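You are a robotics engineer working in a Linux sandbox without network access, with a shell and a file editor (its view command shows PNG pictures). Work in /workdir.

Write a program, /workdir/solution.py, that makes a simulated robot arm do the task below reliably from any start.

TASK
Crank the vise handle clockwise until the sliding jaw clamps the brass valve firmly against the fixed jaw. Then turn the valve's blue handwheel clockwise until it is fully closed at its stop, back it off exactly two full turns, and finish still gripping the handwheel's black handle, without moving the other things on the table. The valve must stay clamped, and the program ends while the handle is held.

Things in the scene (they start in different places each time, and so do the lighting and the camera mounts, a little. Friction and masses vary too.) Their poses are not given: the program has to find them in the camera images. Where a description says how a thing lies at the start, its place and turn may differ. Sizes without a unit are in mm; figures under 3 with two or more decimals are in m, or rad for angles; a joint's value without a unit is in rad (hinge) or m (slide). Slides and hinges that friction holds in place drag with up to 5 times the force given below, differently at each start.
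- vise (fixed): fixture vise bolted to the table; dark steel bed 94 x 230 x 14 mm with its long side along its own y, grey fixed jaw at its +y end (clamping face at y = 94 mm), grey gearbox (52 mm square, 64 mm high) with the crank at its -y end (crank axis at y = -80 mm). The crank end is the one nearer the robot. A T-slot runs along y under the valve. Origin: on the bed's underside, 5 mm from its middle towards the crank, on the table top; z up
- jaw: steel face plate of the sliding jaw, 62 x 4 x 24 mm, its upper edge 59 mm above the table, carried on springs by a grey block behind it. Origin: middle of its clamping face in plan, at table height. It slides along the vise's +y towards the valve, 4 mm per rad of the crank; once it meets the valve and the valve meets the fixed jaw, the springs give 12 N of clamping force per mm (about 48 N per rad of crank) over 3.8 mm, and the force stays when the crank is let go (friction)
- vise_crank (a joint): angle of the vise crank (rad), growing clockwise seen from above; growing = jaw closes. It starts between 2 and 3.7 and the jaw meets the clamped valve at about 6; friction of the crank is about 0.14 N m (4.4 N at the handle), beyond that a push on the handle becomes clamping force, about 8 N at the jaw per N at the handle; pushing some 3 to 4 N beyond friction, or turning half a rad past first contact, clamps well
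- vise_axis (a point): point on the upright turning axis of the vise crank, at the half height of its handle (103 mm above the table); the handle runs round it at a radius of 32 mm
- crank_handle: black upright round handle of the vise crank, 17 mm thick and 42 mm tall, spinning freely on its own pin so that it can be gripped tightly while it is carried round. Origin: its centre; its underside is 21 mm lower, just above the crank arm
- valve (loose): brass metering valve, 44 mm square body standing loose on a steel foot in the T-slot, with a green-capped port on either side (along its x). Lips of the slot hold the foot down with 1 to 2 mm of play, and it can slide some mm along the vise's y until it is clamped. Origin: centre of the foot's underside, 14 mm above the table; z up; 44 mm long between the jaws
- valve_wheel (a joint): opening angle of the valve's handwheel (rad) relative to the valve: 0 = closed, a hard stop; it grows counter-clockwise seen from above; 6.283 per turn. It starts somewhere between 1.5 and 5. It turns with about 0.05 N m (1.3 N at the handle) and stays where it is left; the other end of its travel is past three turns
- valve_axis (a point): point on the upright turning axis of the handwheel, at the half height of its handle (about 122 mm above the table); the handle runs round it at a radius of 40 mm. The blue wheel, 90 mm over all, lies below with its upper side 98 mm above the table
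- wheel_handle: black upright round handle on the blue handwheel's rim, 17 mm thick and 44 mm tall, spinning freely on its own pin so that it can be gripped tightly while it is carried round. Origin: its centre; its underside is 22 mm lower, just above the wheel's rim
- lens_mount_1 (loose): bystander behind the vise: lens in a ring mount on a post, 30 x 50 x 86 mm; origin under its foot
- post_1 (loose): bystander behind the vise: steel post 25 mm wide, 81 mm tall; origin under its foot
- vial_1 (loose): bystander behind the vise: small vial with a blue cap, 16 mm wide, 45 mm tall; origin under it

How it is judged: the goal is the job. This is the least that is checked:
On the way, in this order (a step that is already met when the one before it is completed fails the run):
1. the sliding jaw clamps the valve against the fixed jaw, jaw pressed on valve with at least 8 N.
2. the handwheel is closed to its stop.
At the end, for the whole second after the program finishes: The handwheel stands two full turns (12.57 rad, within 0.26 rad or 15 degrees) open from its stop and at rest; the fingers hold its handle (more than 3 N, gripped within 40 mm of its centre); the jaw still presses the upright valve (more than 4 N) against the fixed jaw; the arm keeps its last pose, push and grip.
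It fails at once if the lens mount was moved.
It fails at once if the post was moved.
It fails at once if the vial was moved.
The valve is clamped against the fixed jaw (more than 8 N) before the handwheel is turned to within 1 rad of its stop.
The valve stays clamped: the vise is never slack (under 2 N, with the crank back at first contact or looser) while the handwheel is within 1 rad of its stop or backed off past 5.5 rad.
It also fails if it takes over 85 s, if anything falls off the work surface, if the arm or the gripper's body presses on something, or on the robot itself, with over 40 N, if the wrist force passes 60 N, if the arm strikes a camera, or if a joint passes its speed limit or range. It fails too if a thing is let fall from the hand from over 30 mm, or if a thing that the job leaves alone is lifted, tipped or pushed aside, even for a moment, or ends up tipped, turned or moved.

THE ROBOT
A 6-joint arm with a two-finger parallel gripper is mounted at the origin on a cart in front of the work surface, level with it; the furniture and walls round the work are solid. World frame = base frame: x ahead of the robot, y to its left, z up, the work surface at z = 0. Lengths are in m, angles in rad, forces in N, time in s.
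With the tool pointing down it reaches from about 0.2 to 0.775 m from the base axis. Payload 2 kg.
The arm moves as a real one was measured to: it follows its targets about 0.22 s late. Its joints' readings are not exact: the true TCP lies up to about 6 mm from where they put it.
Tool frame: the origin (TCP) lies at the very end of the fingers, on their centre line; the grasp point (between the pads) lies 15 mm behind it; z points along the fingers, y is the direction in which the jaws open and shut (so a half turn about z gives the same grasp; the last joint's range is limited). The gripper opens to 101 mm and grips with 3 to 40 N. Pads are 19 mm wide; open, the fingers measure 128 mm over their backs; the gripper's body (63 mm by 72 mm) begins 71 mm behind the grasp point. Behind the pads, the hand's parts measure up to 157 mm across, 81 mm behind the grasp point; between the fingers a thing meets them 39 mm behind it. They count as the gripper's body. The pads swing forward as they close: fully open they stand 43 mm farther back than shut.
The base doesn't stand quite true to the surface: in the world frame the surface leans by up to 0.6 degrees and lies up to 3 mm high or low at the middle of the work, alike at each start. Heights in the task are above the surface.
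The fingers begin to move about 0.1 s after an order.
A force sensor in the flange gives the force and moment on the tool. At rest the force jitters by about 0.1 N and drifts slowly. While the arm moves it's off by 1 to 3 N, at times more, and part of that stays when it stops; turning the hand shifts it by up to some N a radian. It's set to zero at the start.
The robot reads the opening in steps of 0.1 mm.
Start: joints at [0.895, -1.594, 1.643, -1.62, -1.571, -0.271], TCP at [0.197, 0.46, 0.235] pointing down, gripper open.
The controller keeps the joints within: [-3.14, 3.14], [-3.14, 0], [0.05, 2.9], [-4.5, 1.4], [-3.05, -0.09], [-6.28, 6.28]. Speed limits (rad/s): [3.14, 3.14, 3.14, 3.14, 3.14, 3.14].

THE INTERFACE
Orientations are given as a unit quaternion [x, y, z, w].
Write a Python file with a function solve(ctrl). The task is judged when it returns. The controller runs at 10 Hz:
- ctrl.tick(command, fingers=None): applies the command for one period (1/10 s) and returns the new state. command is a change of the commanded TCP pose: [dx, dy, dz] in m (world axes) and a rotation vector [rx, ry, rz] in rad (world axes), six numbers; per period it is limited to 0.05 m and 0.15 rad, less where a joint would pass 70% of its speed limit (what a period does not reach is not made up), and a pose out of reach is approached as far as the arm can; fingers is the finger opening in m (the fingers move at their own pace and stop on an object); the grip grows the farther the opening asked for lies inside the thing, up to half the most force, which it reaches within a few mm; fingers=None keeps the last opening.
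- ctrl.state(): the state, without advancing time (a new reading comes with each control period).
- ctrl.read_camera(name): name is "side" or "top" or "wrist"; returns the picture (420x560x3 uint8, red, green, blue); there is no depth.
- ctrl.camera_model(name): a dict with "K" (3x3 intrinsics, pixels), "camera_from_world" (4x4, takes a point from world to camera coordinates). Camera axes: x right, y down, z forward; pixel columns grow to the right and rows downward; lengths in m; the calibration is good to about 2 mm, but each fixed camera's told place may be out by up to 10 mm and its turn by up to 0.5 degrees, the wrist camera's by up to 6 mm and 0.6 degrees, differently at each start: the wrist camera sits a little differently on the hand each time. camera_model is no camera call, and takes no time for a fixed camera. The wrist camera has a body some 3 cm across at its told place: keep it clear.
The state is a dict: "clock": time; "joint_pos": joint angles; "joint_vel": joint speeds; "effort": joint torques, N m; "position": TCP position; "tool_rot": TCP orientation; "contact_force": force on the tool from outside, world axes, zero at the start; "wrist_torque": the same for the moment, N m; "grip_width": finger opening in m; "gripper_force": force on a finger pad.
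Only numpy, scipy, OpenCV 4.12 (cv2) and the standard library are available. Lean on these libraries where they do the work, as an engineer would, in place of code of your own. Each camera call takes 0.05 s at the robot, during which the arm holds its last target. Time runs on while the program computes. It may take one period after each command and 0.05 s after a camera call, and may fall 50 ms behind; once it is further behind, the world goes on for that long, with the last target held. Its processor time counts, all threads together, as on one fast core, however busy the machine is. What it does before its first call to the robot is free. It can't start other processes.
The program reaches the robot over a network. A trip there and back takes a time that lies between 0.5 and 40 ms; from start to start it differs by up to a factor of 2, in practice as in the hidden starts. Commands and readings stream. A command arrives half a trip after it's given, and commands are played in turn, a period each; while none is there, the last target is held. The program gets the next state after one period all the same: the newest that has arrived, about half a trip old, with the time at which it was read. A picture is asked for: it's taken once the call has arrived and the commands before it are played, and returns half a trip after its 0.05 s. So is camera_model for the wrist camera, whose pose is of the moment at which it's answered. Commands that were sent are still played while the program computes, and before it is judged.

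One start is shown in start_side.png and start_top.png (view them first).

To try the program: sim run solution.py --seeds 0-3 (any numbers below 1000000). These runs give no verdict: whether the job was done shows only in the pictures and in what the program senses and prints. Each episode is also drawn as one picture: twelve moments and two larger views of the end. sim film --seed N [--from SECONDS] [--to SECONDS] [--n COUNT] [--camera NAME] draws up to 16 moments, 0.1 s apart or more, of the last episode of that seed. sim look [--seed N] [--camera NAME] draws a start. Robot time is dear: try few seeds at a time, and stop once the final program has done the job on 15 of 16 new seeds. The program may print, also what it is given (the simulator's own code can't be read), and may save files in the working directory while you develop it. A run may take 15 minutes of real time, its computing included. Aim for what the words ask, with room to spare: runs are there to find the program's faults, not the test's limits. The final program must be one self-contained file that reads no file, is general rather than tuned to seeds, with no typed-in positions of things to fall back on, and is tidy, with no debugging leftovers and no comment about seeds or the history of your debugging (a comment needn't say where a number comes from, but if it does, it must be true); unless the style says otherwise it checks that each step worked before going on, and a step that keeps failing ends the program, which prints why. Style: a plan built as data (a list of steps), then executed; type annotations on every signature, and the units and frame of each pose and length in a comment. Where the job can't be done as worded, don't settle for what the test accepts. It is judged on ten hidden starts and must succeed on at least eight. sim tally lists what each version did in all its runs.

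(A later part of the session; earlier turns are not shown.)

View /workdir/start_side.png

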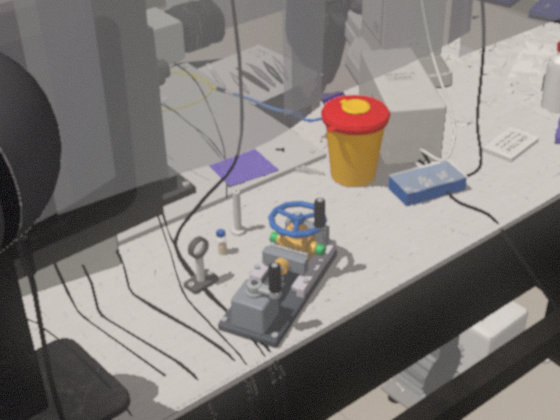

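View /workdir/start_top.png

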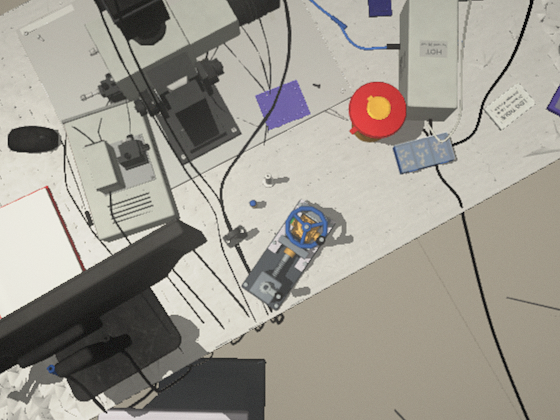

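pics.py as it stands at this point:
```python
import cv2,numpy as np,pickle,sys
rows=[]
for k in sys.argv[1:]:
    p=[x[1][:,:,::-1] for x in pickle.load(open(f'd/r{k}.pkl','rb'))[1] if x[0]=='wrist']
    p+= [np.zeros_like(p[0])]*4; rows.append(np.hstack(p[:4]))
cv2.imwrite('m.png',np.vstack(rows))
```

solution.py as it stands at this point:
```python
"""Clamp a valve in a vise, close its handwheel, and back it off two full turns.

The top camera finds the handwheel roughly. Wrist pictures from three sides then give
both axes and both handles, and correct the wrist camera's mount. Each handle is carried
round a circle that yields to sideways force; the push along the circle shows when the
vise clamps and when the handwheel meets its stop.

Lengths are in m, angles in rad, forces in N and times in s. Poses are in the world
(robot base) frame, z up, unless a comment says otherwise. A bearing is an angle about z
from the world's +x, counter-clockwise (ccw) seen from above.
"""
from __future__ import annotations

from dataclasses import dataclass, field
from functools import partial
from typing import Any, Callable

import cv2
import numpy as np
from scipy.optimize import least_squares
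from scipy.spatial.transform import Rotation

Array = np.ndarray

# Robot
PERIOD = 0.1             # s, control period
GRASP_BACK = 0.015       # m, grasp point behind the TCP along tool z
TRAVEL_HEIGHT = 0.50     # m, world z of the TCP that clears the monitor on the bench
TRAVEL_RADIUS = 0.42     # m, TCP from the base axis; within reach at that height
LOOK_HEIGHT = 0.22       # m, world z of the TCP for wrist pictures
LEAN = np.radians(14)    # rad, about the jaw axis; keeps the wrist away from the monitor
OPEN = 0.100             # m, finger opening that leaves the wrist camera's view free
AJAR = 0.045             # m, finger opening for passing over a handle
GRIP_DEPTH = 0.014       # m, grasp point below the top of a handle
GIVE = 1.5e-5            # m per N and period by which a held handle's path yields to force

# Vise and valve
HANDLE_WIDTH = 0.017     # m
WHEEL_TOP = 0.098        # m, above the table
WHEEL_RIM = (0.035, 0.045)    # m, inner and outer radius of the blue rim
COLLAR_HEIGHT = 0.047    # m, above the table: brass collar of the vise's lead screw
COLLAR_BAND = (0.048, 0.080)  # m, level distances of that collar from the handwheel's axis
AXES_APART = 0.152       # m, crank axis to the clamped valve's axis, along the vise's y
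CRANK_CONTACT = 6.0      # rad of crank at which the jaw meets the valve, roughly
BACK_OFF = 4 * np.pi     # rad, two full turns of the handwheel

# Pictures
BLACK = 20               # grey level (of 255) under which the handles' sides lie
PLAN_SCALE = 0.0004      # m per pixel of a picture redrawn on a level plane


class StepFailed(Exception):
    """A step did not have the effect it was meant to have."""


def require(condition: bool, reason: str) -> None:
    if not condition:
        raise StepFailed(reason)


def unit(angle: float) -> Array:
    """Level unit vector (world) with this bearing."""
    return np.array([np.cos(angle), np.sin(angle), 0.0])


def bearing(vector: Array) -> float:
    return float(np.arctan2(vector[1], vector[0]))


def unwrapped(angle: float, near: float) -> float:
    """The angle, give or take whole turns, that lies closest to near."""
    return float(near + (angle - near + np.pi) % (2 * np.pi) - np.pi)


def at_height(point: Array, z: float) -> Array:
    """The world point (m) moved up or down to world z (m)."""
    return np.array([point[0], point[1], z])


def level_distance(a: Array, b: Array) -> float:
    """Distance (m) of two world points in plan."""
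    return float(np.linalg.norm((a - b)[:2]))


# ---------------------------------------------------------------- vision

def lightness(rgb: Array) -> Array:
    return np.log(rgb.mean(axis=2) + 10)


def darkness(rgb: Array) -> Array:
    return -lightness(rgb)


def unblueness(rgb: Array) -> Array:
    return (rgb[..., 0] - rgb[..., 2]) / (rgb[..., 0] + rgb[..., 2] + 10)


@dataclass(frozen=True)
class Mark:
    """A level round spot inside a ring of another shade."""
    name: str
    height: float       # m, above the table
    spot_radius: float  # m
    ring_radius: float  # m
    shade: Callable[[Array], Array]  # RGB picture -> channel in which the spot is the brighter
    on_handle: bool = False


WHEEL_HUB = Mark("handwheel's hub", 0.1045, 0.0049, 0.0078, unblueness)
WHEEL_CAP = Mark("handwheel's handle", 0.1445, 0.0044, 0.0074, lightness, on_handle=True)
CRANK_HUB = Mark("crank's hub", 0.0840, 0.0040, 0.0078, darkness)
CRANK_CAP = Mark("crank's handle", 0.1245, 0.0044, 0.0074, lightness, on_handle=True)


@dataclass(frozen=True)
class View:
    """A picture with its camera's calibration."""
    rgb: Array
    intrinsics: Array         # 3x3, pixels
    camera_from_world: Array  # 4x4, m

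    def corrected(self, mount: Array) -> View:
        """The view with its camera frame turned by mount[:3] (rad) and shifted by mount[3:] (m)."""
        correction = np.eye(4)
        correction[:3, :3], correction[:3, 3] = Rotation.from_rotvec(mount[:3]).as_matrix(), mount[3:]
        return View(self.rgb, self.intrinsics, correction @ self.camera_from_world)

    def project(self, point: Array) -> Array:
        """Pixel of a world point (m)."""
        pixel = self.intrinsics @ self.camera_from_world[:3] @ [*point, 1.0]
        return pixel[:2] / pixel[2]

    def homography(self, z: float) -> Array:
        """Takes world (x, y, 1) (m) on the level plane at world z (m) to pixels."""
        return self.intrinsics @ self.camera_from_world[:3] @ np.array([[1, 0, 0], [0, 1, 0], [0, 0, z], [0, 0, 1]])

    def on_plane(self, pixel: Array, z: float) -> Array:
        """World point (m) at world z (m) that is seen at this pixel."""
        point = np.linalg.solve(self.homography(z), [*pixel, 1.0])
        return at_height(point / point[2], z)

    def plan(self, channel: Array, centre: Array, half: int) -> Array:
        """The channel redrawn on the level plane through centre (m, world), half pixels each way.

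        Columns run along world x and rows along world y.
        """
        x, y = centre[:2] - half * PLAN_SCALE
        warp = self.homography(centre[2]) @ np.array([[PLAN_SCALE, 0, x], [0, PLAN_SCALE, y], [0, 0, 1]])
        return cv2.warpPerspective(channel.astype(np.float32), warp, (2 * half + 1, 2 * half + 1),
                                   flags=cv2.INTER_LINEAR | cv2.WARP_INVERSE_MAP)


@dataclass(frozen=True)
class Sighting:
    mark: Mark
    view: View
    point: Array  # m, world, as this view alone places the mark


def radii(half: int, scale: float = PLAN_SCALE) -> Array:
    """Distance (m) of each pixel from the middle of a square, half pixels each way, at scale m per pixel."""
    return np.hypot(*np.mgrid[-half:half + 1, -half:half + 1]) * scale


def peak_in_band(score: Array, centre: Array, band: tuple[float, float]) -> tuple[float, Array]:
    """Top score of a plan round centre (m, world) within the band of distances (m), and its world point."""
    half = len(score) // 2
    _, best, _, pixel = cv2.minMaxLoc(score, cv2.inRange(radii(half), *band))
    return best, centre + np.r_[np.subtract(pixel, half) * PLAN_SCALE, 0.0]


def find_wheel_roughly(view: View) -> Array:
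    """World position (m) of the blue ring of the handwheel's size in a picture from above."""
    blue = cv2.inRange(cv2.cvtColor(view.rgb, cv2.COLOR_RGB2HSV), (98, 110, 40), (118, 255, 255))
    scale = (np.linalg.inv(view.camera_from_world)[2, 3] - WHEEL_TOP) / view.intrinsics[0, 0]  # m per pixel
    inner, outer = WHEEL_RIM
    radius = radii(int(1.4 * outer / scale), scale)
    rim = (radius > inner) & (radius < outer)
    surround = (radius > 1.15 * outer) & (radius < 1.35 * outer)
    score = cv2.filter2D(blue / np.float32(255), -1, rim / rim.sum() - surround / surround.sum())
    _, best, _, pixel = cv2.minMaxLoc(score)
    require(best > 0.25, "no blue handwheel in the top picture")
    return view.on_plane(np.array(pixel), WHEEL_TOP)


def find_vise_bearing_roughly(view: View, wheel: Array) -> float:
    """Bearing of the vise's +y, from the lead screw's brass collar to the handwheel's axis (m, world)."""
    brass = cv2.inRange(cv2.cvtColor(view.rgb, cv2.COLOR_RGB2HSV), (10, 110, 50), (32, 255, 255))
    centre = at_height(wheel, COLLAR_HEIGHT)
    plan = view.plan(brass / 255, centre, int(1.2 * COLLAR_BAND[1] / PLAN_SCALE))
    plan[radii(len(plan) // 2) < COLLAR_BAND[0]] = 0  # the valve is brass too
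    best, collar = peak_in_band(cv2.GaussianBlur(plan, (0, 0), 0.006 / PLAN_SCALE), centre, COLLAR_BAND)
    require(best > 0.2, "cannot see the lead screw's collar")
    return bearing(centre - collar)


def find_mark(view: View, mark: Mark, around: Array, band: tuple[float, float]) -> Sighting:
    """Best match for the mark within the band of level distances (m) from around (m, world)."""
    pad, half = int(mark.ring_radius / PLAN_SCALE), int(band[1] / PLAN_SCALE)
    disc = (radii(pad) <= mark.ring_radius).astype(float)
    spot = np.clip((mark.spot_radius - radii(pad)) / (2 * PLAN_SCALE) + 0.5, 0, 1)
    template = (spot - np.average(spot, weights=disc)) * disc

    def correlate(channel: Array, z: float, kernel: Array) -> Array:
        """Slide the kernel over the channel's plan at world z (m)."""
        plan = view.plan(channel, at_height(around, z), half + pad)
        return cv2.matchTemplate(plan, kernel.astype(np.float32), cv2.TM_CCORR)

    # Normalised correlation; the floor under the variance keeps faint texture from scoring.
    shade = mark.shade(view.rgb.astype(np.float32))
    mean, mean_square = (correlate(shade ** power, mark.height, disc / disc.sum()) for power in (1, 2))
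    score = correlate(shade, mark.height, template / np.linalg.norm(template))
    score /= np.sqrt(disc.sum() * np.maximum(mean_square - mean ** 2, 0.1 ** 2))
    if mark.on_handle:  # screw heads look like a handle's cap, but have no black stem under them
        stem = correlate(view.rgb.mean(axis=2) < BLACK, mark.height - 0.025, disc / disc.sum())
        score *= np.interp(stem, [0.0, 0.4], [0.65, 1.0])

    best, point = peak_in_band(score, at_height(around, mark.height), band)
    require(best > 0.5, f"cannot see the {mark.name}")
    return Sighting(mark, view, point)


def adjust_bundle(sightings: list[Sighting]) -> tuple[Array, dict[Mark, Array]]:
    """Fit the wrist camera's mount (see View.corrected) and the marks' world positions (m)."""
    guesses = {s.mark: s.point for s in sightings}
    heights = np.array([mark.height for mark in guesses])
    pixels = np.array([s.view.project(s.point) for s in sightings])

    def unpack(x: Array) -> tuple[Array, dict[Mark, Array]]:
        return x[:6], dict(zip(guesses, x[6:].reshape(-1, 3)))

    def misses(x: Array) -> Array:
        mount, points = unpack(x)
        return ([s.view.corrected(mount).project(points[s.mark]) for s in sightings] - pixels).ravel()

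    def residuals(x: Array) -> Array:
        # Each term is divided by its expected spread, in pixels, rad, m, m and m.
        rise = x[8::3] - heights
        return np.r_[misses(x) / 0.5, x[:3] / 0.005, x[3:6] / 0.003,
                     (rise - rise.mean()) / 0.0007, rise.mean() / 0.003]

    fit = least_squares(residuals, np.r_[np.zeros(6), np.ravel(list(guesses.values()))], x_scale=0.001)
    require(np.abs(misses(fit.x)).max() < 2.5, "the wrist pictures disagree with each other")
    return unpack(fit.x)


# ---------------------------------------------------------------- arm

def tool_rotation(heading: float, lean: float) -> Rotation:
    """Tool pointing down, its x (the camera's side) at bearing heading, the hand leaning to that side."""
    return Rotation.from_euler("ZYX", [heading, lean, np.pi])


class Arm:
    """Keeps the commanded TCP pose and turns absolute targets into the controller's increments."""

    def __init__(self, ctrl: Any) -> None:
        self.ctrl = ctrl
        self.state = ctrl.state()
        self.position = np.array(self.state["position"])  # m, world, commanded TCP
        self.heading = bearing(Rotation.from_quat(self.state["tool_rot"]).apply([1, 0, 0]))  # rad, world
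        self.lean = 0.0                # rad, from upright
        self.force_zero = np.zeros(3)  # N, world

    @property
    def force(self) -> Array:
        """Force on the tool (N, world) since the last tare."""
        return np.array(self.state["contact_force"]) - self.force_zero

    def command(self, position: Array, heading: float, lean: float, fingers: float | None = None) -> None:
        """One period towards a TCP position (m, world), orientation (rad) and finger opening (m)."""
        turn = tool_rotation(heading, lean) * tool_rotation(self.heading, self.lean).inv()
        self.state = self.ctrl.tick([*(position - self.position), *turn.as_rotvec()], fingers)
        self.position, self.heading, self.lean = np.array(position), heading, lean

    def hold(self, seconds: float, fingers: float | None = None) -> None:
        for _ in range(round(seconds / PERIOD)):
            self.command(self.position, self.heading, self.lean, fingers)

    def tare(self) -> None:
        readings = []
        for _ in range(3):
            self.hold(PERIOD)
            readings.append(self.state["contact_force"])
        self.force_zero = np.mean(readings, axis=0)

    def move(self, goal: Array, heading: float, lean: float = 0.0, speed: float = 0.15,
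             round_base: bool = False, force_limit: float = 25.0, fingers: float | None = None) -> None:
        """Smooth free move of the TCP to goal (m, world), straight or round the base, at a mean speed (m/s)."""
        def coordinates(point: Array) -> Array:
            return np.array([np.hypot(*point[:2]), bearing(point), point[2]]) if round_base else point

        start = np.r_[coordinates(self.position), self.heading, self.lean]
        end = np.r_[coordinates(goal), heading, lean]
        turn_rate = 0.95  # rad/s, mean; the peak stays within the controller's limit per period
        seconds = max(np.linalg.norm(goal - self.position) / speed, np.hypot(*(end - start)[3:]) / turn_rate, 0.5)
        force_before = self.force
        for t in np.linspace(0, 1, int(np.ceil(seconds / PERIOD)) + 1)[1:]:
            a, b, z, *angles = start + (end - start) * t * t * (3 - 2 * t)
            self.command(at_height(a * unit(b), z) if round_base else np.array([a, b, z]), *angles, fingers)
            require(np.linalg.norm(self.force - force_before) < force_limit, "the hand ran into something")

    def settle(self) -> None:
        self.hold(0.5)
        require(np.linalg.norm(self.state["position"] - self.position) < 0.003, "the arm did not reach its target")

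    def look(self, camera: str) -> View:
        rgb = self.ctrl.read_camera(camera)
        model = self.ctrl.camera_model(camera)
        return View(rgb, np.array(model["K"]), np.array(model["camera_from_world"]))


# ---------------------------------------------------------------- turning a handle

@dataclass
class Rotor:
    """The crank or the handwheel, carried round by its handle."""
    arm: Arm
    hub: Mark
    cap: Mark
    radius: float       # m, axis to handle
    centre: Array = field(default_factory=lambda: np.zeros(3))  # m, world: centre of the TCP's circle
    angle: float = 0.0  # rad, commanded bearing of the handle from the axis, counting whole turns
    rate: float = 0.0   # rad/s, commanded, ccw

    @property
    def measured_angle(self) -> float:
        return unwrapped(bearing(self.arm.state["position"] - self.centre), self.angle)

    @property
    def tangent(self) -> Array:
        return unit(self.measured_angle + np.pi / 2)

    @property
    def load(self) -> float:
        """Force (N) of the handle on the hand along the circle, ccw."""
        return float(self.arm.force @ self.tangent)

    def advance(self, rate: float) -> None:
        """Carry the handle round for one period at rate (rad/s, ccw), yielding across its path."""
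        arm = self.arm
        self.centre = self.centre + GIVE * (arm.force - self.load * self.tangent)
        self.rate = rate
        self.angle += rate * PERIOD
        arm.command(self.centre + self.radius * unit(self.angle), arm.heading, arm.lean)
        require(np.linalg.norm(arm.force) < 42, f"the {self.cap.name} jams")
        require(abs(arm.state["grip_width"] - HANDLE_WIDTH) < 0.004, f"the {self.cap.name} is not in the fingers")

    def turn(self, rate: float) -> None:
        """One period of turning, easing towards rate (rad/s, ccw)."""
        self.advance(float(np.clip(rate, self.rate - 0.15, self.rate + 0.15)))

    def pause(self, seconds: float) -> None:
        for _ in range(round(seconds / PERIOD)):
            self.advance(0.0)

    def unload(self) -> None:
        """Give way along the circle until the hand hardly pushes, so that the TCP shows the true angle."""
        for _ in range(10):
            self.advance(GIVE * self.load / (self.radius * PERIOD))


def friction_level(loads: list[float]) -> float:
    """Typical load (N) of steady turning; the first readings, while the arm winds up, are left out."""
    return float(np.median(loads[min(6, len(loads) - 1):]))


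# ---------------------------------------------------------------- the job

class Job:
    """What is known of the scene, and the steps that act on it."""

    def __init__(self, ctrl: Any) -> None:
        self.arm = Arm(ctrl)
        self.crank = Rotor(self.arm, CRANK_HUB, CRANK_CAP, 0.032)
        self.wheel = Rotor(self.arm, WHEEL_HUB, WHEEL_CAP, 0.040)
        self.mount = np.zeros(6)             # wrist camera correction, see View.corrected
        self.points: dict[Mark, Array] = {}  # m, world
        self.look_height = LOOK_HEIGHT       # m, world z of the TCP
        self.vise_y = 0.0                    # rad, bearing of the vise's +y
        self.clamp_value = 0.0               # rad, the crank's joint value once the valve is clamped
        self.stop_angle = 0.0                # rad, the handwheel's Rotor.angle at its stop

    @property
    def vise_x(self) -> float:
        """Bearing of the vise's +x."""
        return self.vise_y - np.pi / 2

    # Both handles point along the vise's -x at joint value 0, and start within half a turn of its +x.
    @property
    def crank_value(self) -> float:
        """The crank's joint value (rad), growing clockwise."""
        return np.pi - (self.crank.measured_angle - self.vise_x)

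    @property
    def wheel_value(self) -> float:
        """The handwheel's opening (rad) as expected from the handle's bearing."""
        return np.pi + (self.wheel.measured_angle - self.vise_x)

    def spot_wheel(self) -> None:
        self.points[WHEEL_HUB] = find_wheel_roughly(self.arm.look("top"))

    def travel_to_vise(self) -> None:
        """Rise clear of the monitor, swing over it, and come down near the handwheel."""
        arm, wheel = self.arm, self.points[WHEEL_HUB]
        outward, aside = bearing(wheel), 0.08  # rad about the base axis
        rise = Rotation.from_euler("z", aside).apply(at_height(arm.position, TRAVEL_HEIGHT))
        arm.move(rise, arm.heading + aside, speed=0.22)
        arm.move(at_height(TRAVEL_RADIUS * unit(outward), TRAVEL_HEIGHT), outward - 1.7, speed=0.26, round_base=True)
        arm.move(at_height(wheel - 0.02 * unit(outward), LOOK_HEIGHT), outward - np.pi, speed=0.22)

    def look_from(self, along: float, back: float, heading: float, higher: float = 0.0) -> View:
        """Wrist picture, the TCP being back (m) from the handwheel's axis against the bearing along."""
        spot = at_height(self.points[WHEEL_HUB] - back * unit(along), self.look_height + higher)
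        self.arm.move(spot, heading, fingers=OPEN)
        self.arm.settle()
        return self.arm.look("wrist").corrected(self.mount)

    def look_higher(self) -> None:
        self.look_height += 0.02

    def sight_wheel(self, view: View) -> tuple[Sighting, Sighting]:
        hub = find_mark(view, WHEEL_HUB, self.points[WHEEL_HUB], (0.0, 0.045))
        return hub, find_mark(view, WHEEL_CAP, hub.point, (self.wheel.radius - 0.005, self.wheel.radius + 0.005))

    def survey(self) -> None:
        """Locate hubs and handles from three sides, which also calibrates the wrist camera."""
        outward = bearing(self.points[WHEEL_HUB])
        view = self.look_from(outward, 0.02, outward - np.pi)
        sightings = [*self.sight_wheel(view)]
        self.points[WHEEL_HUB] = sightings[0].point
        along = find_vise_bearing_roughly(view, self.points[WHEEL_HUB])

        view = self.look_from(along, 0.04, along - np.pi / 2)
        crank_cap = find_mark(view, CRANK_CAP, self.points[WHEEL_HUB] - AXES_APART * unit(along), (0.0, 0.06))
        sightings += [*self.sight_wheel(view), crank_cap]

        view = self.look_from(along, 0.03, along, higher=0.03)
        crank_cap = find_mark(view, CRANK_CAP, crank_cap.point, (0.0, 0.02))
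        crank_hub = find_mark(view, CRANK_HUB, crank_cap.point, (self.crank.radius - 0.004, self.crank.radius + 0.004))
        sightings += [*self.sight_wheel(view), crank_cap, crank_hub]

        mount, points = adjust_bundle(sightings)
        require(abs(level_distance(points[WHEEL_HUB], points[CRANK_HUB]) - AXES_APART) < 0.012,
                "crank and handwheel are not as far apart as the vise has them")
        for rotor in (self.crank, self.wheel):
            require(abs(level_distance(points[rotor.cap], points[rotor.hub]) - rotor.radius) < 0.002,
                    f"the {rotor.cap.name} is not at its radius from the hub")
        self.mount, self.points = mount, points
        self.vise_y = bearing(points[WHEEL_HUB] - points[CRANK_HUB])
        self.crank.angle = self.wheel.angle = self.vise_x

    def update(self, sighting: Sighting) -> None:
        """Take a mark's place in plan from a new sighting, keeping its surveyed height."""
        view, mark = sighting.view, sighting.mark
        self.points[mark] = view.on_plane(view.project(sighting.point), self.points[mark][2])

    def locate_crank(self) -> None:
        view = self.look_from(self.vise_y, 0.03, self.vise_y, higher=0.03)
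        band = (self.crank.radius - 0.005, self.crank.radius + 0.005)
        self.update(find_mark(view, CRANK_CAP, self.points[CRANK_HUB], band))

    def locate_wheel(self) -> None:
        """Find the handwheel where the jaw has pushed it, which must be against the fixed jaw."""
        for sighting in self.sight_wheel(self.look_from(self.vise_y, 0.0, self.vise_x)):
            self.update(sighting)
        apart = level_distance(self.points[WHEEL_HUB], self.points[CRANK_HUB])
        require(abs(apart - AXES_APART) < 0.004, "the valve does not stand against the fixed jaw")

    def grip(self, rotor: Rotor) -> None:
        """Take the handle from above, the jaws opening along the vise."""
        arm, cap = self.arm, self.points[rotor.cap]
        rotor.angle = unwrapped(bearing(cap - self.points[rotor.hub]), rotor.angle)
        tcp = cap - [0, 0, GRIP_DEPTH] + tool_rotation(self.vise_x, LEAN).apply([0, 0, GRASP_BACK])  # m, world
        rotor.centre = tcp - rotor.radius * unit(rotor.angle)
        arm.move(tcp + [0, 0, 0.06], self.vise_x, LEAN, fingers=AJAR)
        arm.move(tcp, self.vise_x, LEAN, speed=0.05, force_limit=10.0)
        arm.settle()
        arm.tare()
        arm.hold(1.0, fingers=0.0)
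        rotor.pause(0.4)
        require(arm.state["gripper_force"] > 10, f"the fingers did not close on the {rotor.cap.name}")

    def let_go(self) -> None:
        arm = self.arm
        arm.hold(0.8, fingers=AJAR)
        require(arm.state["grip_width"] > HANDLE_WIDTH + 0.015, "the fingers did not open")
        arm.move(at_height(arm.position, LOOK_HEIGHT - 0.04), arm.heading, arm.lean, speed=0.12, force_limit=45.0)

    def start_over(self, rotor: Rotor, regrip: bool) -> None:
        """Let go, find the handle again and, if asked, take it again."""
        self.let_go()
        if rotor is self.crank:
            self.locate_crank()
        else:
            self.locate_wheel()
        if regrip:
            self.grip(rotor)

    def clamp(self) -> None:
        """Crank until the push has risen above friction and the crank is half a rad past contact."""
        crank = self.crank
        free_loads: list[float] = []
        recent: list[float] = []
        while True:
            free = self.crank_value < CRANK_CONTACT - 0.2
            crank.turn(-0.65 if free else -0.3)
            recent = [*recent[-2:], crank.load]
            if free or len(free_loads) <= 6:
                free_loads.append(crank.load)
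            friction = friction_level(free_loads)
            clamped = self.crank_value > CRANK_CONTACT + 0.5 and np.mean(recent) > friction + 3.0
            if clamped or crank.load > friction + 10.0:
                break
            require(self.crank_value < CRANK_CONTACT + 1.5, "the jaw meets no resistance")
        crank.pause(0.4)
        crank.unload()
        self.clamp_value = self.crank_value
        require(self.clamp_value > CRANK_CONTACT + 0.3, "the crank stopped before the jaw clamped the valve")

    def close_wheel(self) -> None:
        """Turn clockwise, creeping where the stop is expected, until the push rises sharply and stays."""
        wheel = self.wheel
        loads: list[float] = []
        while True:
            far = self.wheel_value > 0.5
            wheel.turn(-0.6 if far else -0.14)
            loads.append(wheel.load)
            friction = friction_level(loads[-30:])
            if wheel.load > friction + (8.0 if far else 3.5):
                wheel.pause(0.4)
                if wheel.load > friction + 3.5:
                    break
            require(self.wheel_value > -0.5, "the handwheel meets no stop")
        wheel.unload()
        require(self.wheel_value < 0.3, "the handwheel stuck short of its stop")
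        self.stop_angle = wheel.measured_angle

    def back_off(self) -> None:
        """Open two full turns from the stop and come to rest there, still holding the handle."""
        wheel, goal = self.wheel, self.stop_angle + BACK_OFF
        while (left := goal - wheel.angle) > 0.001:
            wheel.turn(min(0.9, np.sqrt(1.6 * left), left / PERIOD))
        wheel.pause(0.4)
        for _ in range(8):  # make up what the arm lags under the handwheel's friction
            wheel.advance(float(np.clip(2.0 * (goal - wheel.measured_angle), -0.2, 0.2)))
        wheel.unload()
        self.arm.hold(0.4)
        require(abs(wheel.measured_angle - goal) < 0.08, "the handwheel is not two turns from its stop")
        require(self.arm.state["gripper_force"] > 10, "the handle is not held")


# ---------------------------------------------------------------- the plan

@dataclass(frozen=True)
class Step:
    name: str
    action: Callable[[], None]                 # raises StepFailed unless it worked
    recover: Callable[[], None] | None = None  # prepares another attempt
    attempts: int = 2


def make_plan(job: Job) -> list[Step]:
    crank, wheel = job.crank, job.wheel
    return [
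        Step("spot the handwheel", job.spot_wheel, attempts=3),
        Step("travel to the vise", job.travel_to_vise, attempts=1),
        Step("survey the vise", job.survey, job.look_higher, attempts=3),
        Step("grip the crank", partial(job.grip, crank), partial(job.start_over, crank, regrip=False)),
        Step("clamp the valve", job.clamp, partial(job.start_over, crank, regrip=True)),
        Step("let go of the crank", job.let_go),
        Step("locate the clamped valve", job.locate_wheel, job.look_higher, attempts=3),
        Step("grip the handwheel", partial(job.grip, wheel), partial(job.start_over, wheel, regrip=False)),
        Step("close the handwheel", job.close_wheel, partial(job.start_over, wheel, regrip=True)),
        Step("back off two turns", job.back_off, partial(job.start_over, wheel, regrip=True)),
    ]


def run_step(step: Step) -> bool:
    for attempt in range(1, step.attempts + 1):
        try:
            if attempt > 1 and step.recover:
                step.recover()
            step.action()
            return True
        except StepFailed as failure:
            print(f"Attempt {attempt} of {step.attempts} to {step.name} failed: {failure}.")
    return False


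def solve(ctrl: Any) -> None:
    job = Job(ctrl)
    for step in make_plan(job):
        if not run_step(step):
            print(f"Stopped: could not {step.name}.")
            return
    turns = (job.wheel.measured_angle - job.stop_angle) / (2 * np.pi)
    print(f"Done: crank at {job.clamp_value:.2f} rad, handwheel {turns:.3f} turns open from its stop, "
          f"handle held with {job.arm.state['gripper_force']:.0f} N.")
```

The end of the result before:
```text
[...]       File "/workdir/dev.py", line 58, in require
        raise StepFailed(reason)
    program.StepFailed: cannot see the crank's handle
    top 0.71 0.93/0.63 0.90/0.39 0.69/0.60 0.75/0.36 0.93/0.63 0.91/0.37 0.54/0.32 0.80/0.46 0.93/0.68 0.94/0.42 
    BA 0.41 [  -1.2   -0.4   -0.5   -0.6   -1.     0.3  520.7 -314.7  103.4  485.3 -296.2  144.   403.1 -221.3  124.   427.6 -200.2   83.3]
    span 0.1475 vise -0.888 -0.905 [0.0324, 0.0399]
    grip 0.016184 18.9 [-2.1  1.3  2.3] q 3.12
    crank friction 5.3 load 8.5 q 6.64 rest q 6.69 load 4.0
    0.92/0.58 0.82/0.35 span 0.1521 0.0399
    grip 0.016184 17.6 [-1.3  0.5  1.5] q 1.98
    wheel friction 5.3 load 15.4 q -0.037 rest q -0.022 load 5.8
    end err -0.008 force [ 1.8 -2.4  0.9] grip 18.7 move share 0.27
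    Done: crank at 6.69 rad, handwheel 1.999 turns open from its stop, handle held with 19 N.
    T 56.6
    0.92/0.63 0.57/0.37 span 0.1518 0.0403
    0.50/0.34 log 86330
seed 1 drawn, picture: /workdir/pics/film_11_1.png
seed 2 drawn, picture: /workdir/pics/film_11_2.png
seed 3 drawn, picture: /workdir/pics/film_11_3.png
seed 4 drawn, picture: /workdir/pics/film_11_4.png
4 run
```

```bash
cd /workdir; cat > replay.py <<'E'
"""offline: replay the survey on logged pictures"""
import sys,pickle,glob,importlib,numpy as np,cv2
import src as S
from src import *
np.set_printoptions(precision=3,suppress=True,linewidth=200)
patches=[];orig=S.find_mark
def fm(view,mark,around,band):
    s=orig(view,mark,around,band)
    p=np.dstack([view.plan(view.rgb[...,c],s.point,35) for c in (2,1,0)]); p=cv2.resize((255*(p/255)**.7).astype('u1'),None,fx=2,fy=2)
    cv2.circle(p,(70,70),1,(0,0,255)); patches[-1].append(p); return s
S.find_mark=fm
class C:
    def state(s): return dict(position=[0,0,0],tool_rot=[1,0,0,0])
for k in sys.argv[1:]:
    V=[View(x[1],x[2]['K'],x[2]['camera_from_world']) for x in pickle.load(open(f'd/r{k}.pkl','rb'))[1]]
    j=Job(C()); it=iter(V[1:]); j.look_from=lambda *a,**kw: next(it).corrected(j.mount); patches.append([])
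    print('\n==',k); j.points[WHEEL_HUB]=find_wheel_roughly(V[0])
    try: j.survey(); j.locate_wheel(); j.locate_wheel(); j.locate_crank()
    except (StepFailed,StopIteration) as e: print(repr(e))
cv2.imwrite('m.png',np.vstack([np.hstack((r+[r[0]*0]*14)[:14]) for r in patches]))
E
python3 replay.py 1685 31878 8134 86330 >/dev/null; cp m.png m0.png; python3 pics.py 1685 31878 86330
```

View /workdir/m0.png

View /workdir/m.png

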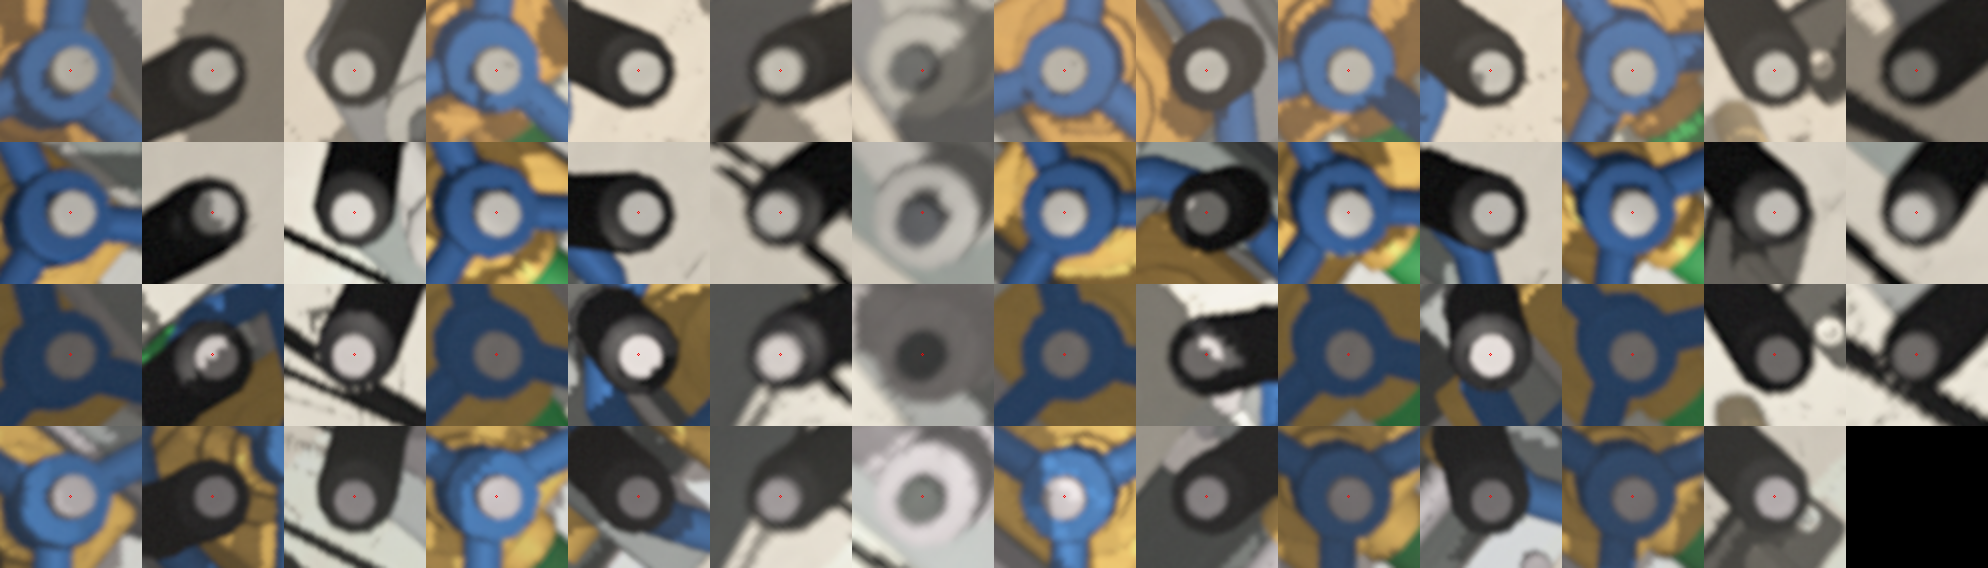

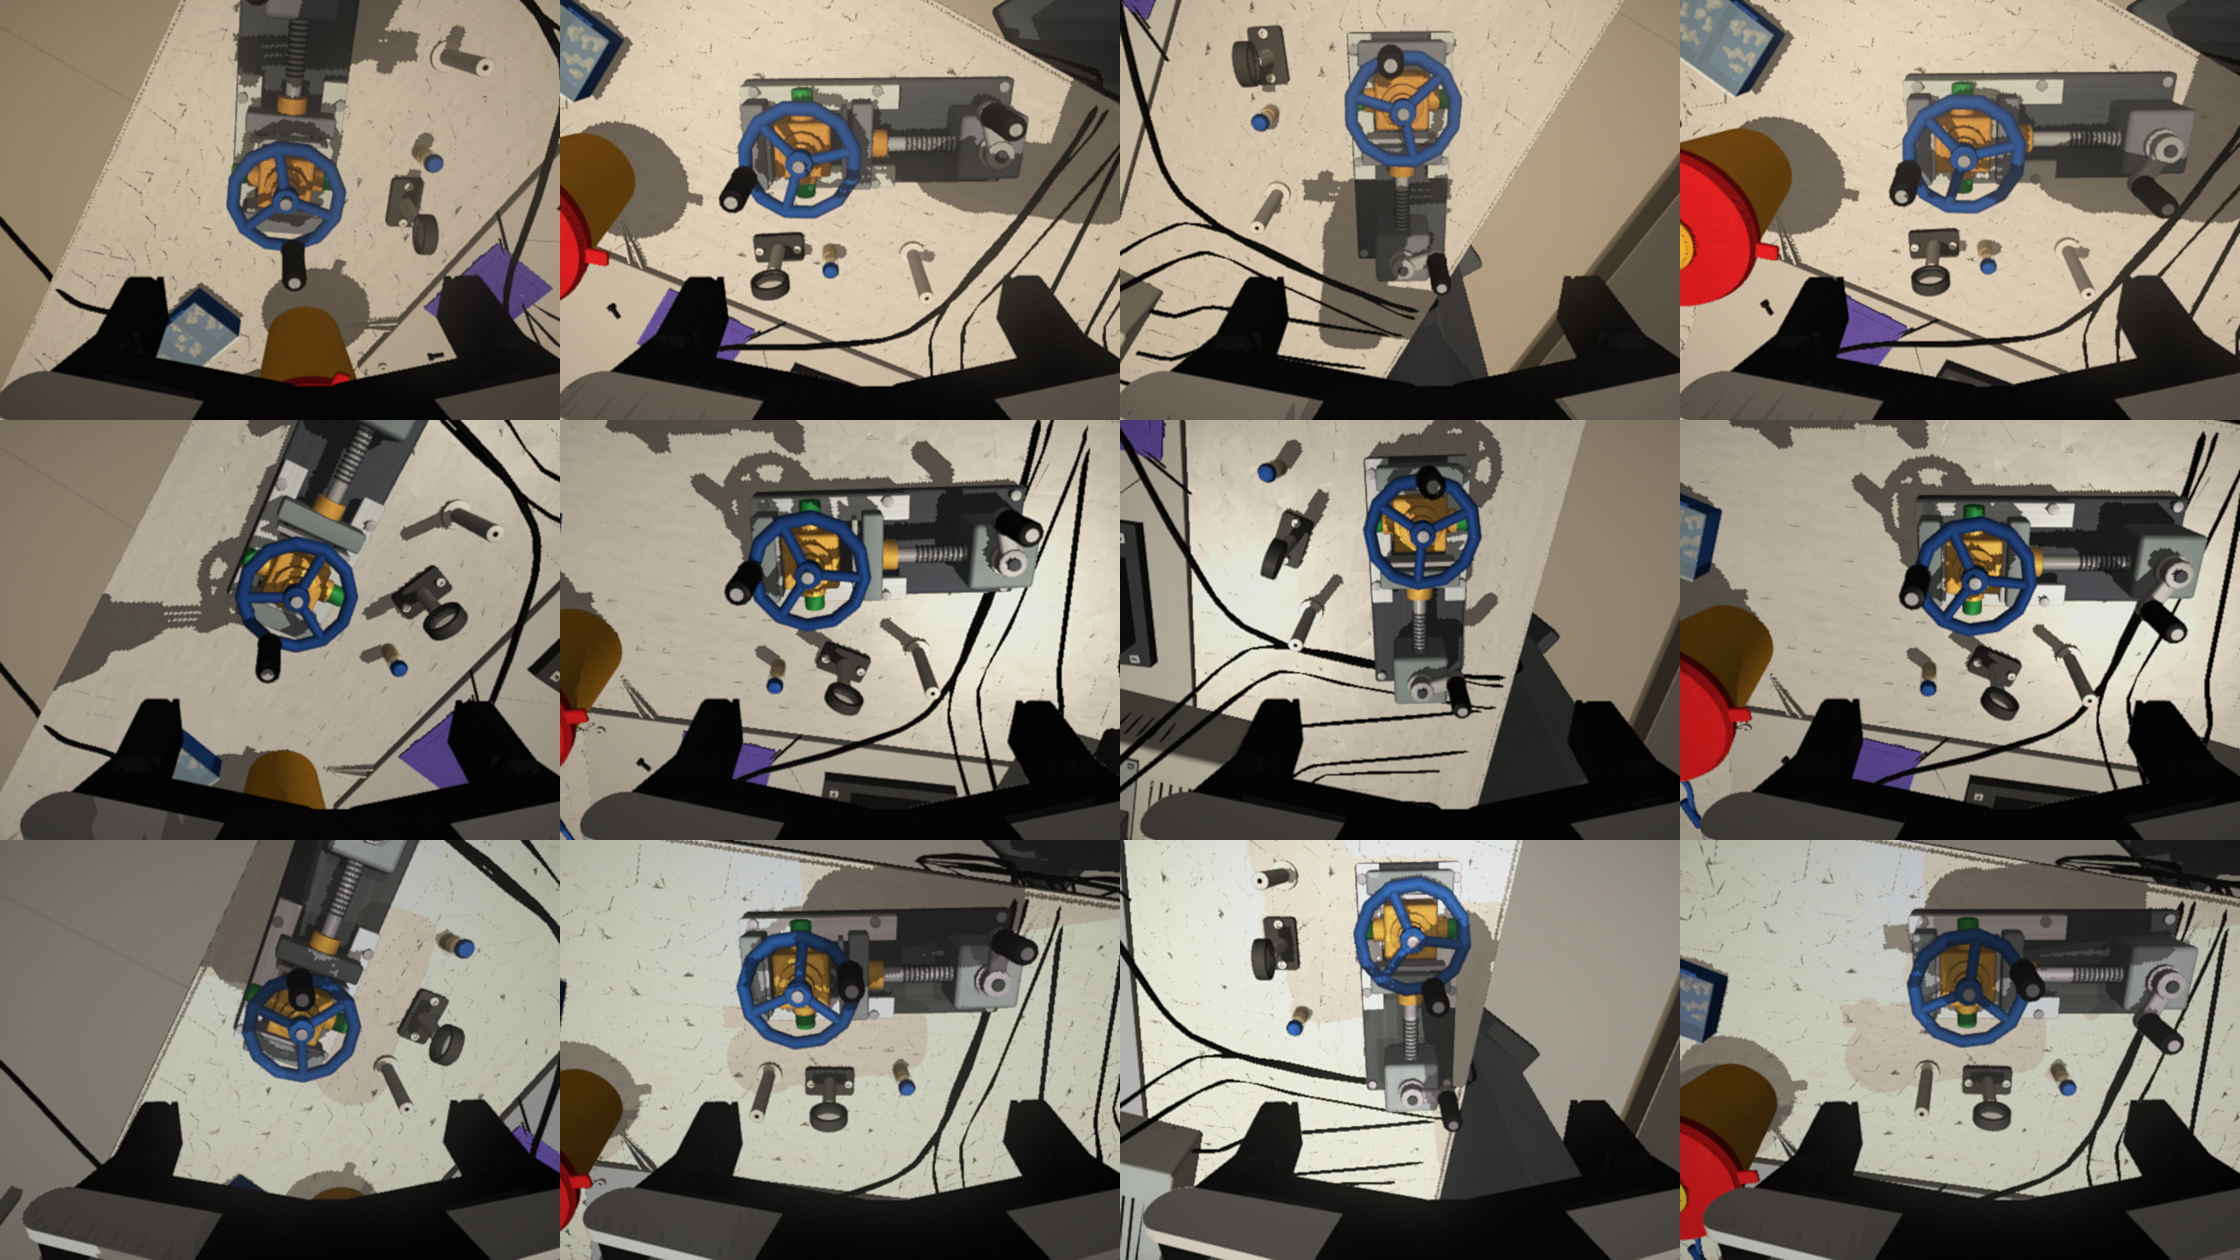

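```bash
cd /workdir; python3 - <<'E'
s=open('src.py').read()
a=s.index('def find_mark'); b=s.index('def adjust_bundle')
s=s[:a]+'''def find_mark(view: View, mark: Mark, around: Array, band: tuple[float, float]) -> Sighting:
    """Best match for the mark within the band of level distances (m) from around (m, world).

    The score is how well the shade's gradient points inwards all round the spot's edge,
    whatever its strength, so that a shadow across the mark matters little.
    """
    pad, half = int(1.6 * mark.radius / PLAN_SCALE), int(band[1] / PLAN_SCALE)

    def plan(channel: Array, z: float) -> Array:
        """The channel's plan at world z (m)."""
        return view.plan(channel, at_height(around, z), half + pad)

    def correlate(image: Array, kernel: Array) -> Array:
        return cv2.matchTemplate(image, kernel.astype(np.float32), cv2.TM_CCORR)

    shade = cv2.GaussianBlur(plan(mark.shade(view.rgb.astype(np.float32)), mark.height), (0, 0), 1.0)
    gradient = np.array(np.gradient(shade))
    gradient /= np.hypot(*gradient) + 0.03  # the floor keeps faint texture from scoring
    edge = np.exp(-0.5 * ((radii(pad) - mark.radius) / 0.0005) ** 2)
    inward = -np.mgrid[-pad:pad + 1, -pad:pad + 1] * PLAN_SCALE / np.maximum(radii(pad), PLAN_SCALE)
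    score = sum(correlate(g, n * edge / edge.sum()) for g, n in zip(gradient, inward))
    if mark.on_handle:  # screw heads look like a handle's cap, but have no black stem under them
        grey = view.rgb.mean(axis=2)
        black = grey < 1.3 * np.percentile(grey, 3) + 10  # the fingers, always in view, set the level
        disc = radii(pad) <= pad * PLAN_SCALE
        stem = correlate(plan(black, mark.height - 0.025), disc / disc.sum())
        score *= np.interp(stem, [0.0, 0.4], [0.65, 1.0])

    best, point = peak_in_band(score, at_height(around, mark.height), band)
    require(best > 0.3, f"cannot see the {mark.name}")
    return Sighting(mark, view, point)


'''+s[b:]
s=s.replace("""    height: float       # m, above the table
    spot_radius: float  # m
    ring_radius: float  # m
""","""    height: float  # m, above the table
    radius: float  # m
""").replace("0.0049, 0.0078,","0.0048,").replace("0.0044, 0.0074,","0.0043,").replace("0.0040, 0.0078,","0.0040,")
s=s.replace('"""A level round spot inside a ring of another shade."""','"""A level round spot in surroundings of another shade."""')
s=s.replace("BLACK = 20               # grey level (of 255) under which the handles' sides lie\n","")
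# radii priors
s=s.replace('''def adjust_bundle(sightings: list[Sighting]) -> tuple[Array, dict[Mark, Array]]:
    """Fit the wrist camera's mount (see View.corrected) and the marks' world positions (m)."""
''','''def adjust_bundle(sightings: list[Sighting], spans: list[tuple[Mark, Mark, float]]) -> tuple[Array, dict[Mark, Array]]:
    """Fit the wrist camera's mount (see View.corrected) and the marks' world positions (m).

    spans holds pairs of marks with their known distance (m) in plan.
    """
''')
s=s.replace('''        # Each term is divided by its expected spread, in pixels, rad, m, m and m.
        rise = x[8::3] - heights
        return np.r_[misses(x) / 0.5, x[:3] / 0.005, x[3:6] / 0.003,
''','''        mount, points = unpack(x)
        rise = np.array([point[2] - mark.height for mark, point in points.items()])
        stretch = np.array([level_distance(points[a], points[b]) - length for a, b, length in spans])
        # Each term is divided by its expected spread: pixels, then rad, then m for the rest.
        return np.r_[misses(x) / 0.5, mount[:3] / 0.005, mount[3:] / 0.003, stretch / 0.0003,
''').replace("    heights = np.array([mark.height for mark in guesses])\n","")
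s=s.replace('''        mount, points = adjust_bundle(sightings)
''','''        mount, points = adjust_bundle(sightings, [(r.hub, r.cap, r.radius) for r in (self.crank, self.wheel)])
''').replace('''        for rotor in (self.crank, self.wheel):
            require(abs(level_distance(points[rotor.cap], points[rotor.hub]) - rotor.radius) < 0.002,
                    f"the {rotor.cap.name} is not at its radius from the hub")
''','')
s=s.replace('''        crank_hub = find_mark(view, CRANK_HUB, crank_cap.point, (self.crank.radius - 0.004, self.crank.radius + 0.004))
        sightings += [*self.sight_wheel(view), crank_cap, crank_hub]
''','''        wheel_hub, wheel_cap = self.sight_wheel(view)
        to_axis = bearing(wheel_hub.point - AXES_APART * unit(along) - crank_cap.point)
        crank_hub = find_mark(view, CRANK_HUB, crank_cap.point + self.crank.radius * unit(to_axis), (0.0, 0.012))
        sightings += [wheel_hub, wheel_cap, crank_cap, crank_hub]
''')
s=s.replace("self.advance(GIVE * self.load","self.advance(3 * GIVE * self.load")
open('src.py','w').write(s)
E
python3 replay.py 1685 31878 8134 86330
```

View /workdir/m.png

```text

== 1685
top 0.68 0.71/0.50 0.58/0.37 0.71/0.63 0.56/0.31 0.73/0.49 0.63/0.34 0.58/0.36 0.72/0.44 0.56/0.38 0.49/0.41 
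BA 0.35 [  -2.9   -3.2   -0.1   -3.9    2.3   -1.5  591.5 -331.7  106.2  628.7 -346.5  147.3  459.6 -281.   126.8  469.4 -250.5   86.3]
span 0.1466 vise -0.587 -0.594 [0.0321, 0.04]
0.72/0.53 0.56/0.31 span 0.1508 0.04
0.72/0.45 0.57/0.35 span 0.1504 0.04
0.86/0.34 
== 31878
top 0.72 0.77/0.48 0.88/0.40 0.69/0.62 0.89/0.49 0.77/0.58 0.90/0.44 0.87/0.47 0.78/0.46 0.87/0.42 0.59/0.27 
BA 0.25 [  -1.1    3.1    2.     0.5    4.3    0.   556.9 -287.8  105.9  578.9 -321.3  146.5  444.4 -197.6  126.4  463.6 -172.2   85.6]
span 0.1485 vise -0.892 -0.918 [0.0319, 0.04]
0.77/0.46 0.89/0.42 span 0.1511 0.0401
0.77/0.53 0.89/0.35 span 0.1511 0.0401
0.86/0.39 
== 8134
top 0.71 0.74/0.51 0.86/0.30 0.70/0.61 0.88/0.42 0.75/0.55 0.82/0.31 0.88/0.46 0.74/0.44 0.83/0.40 0.66/0.36 
BA 0.46 [  -2.7   -5.3    0.5    0.8    0.    -2.7  577.6 -335.2  106.7  539.  -345.8  147.2  435.4 -248.8  127.3  465.6 -237.8   86.2]
span 0.1485 vise -0.716 -0.726 [0.0321, 0.0401]
0.75/0.51 0.88/0.35 span 0.1526 0.0404
0.75/0.53 0.87/0.36 span 0.1522 0.04
0.85/0.43 
== 86330
top 0.71 0.74/0.55 0.86/0.35 0.69/0.60 0.80/0.37 0.75/0.52 0.85/0.32 0.55/0.34 0.72/0.57 0.64/0.37 0.66/0.34 
BA 0.34 [  -1.4   -0.8   -0.4   -0.4   -1.    -0.1  520.9 -314.7  103.8  485.4 -296.3  144.2  403.4 -221.1  124.5  427.9 -200.5   83.6]
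span 0.1473 vise -0.888 -0.899 [0.0321, 0.04]
0.71/0.47 0.83/0.33 span 0.1516 0.0398
0.70/0.49 0.56/0.34 span 0.1513 0.04
0.55/0.34
```

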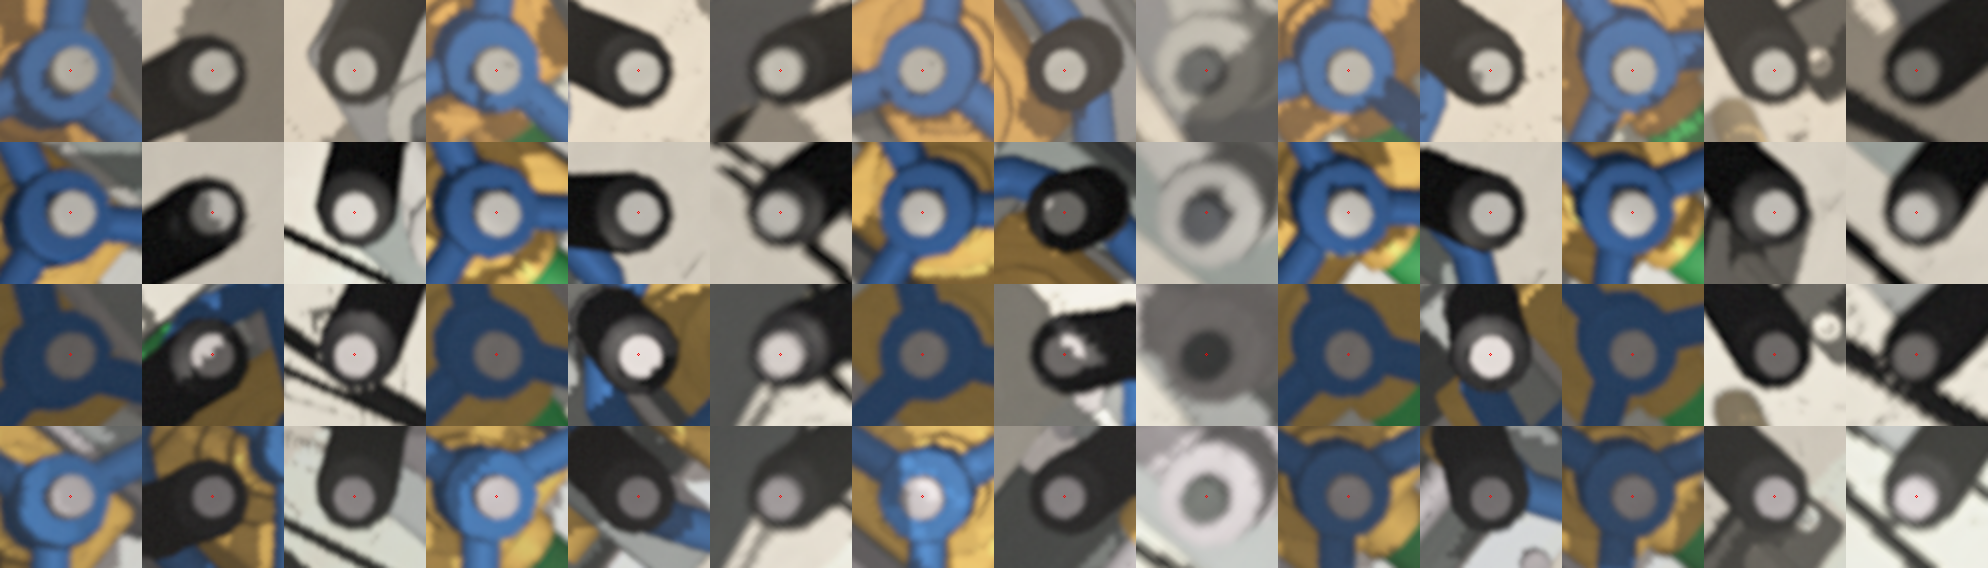

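```bash
cd /workdir; python3 - <<'E'
import pickle,numpy as np
for k,i,u,v in((1685,0,293,258),(1685,2,318,268),(86330,2,331,258),(31878,0,268,235)):
    g=[x[1] for x in pickle.load(open(f'd/r{k}.pkl','rb'))[1] if x[0]=='wrist'][i].mean(2); print(np.percentile(g,[1,3,5,10]),g[v-2:v+3,u-2:u+3].mean(), g[330:345,130:145].mean())
s=open('src.py').read()
s=s.replace('''    The score is how well the shade's gradient points inwards all round the spot's edge,
    whatever its strength, so that a shadow across the mark matters little.
''','''    The score averages the correlation with a plain spot and how well the gradient points
    inwards all round the spot's edge; the latter hardly minds a shadow across the mark.
''')
a=s.index("    gradient = np.array(np.gradient"); b=s.index("    if mark.on_handle")
s=s[:a]+'''    disc = (radii(pad) <= pad * PLAN_SCALE).astype(np.float32)
    spot = (radii(pad) <= mark.radius).astype(np.float32)
    likeness = cv2.matchTemplate(shade, spot, cv2.TM_CCOEFF_NORMED, mask=disc)
    gradient = np.array(np.gradient(shade))
    gradient /= np.hypot(*gradient) + 0.015  # the floor keeps faint texture from scoring
    edge = np.exp(-0.5 * ((radii(pad) - mark.radius) / 0.0005) ** 2)
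    inward = -np.mgrid[-pad:pad + 1, -pad:pad + 1] * PLAN_SCALE / np.maximum(radii(pad), PLAN_SCALE)
    roundness = sum(correlate(g, n * edge / edge.sum()) for g, n in zip(gradient, inward))
    score = (np.where(np.abs(likeness) <= 1, likeness, 0) + roundness) / 2  # likeness is undefined on blank areas
'''+s[b:]
s=s.replace("        disc = radii(pad) <= pad * PLAN_SCALE\n","").replace("1.3 * np.percentile(grey, 3) + 10","1.6 * np.percentile(grey, 3) + 10").replace("best > 0.3, f\"cannot","best > 0.45, f\"cannot")
open('src.py','w').write(s)
E
python3 replay.py 1685 31878 8134 86330
```

```text
[ 3.33333333  4.66666667  5.66666667 15.33333333] 21.44 6.035555555555556
[ 5.          6.66666667  7.66666667 13.        ] 24.426666666666666 9.62962962962963
[ 4.66666667  6.33333333  7.66666667 15.33333333] 23.74666666666667 14.805925925925925
[2.         3.         3.66666667 5.66666667] 4.653333333333333 8.103703703703703

== 1685
top 0.68 0.87/0.57 0.62/0.42 0.71/0.63 0.60/0.34 0.89/0.57 0.92/0.40 0.63/0.38 0.89/0.51 0.61/0.42 0.55/0.44 
BA 0.37 [  -3.3   -3.8   -0.4   -3.8    2.2   -1.7  591.5 -331.7  106.4  628.6 -346.5  147.4  459.7 -281.   126.9  469.5 -250.4   86.5]
span 0.1466 vise -0.588 -0.594 [0.0322, 0.04]
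0.89/0.63 0.59/0.36 span 0.1505 0.0401
0.88/0.52 0.60/0.39 span 0.1507 0.0398
0.89/0.40 
== 31878
top 0.72 0.90/0.55 0.85/0.45 0.69/0.62 0.92/0.47 0.90/0.63 0.92/0.47 0.88/0.47 0.91/0.53 0.91/0.43 0.69/0.38 
BA 0.34 [  -0.6    2.4    1.7    0.7    4.5    0.   556.9 -287.8  105.9  578.7 -321.3  146.7  444.5 -197.7  126.5  463.7 -172.2   85.8]
span 0.1485 vise -0.892 -0.918 [0.0319, 0.04]
0.90/0.55 0.91/0.46 span 0.151 0.0401
0.90/0.62 0.91/0.39 span 0.151 0.04
0.87/0.40 
== 8134
top 0.71 0.89/0.57 0.85/0.29 0.70/0.61 0.92/0.41 0.89/0.62 0.85/0.33 0.91/0.39 0.89/0.51 0.85/0.41 0.79/0.39 
BA 0.41 [  -3.    -3.9    0.1    0.3   -0.1   -2.5  577.6 -335.2  106.7  538.9 -346.2  146.7  435.4 -248.6  127.2  465.5 -237.6   86. ]
span 0.1486 vise -0.717 -0.726 [0.0321, 0.0402]
0.90/0.60 0.91/0.37 span 0.1527 0.0402
0.89/0.62 0.89/0.41 span 0.1523 0.04
0.89/0.43 
== 86330
top 0.71 0.89/0.62 0.93/0.40 0.69/0.60 0.89/0.39 0.90/0.60 0.92/0.38 0.59/0.35 0.88/0.66 0.93/0.42 0.77/0.38 
BA 0.37 [  -0.9   -1.4   -1.3   -0.3   -0.9    0.   520.8 -314.8  103.7  485.4 -296.3  144.2  403.2 -221.3  124.5  427.5 -200.4   83.6]
span 0.1475 vise -0.887 -0.905 [0.0321, 0.0399]
0.88/0.54 0.90/0.39 span 0.1518 0.0398
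0.87/0.59 0.60/0.38 span 0.1515 0.04
0.57/0.38
```

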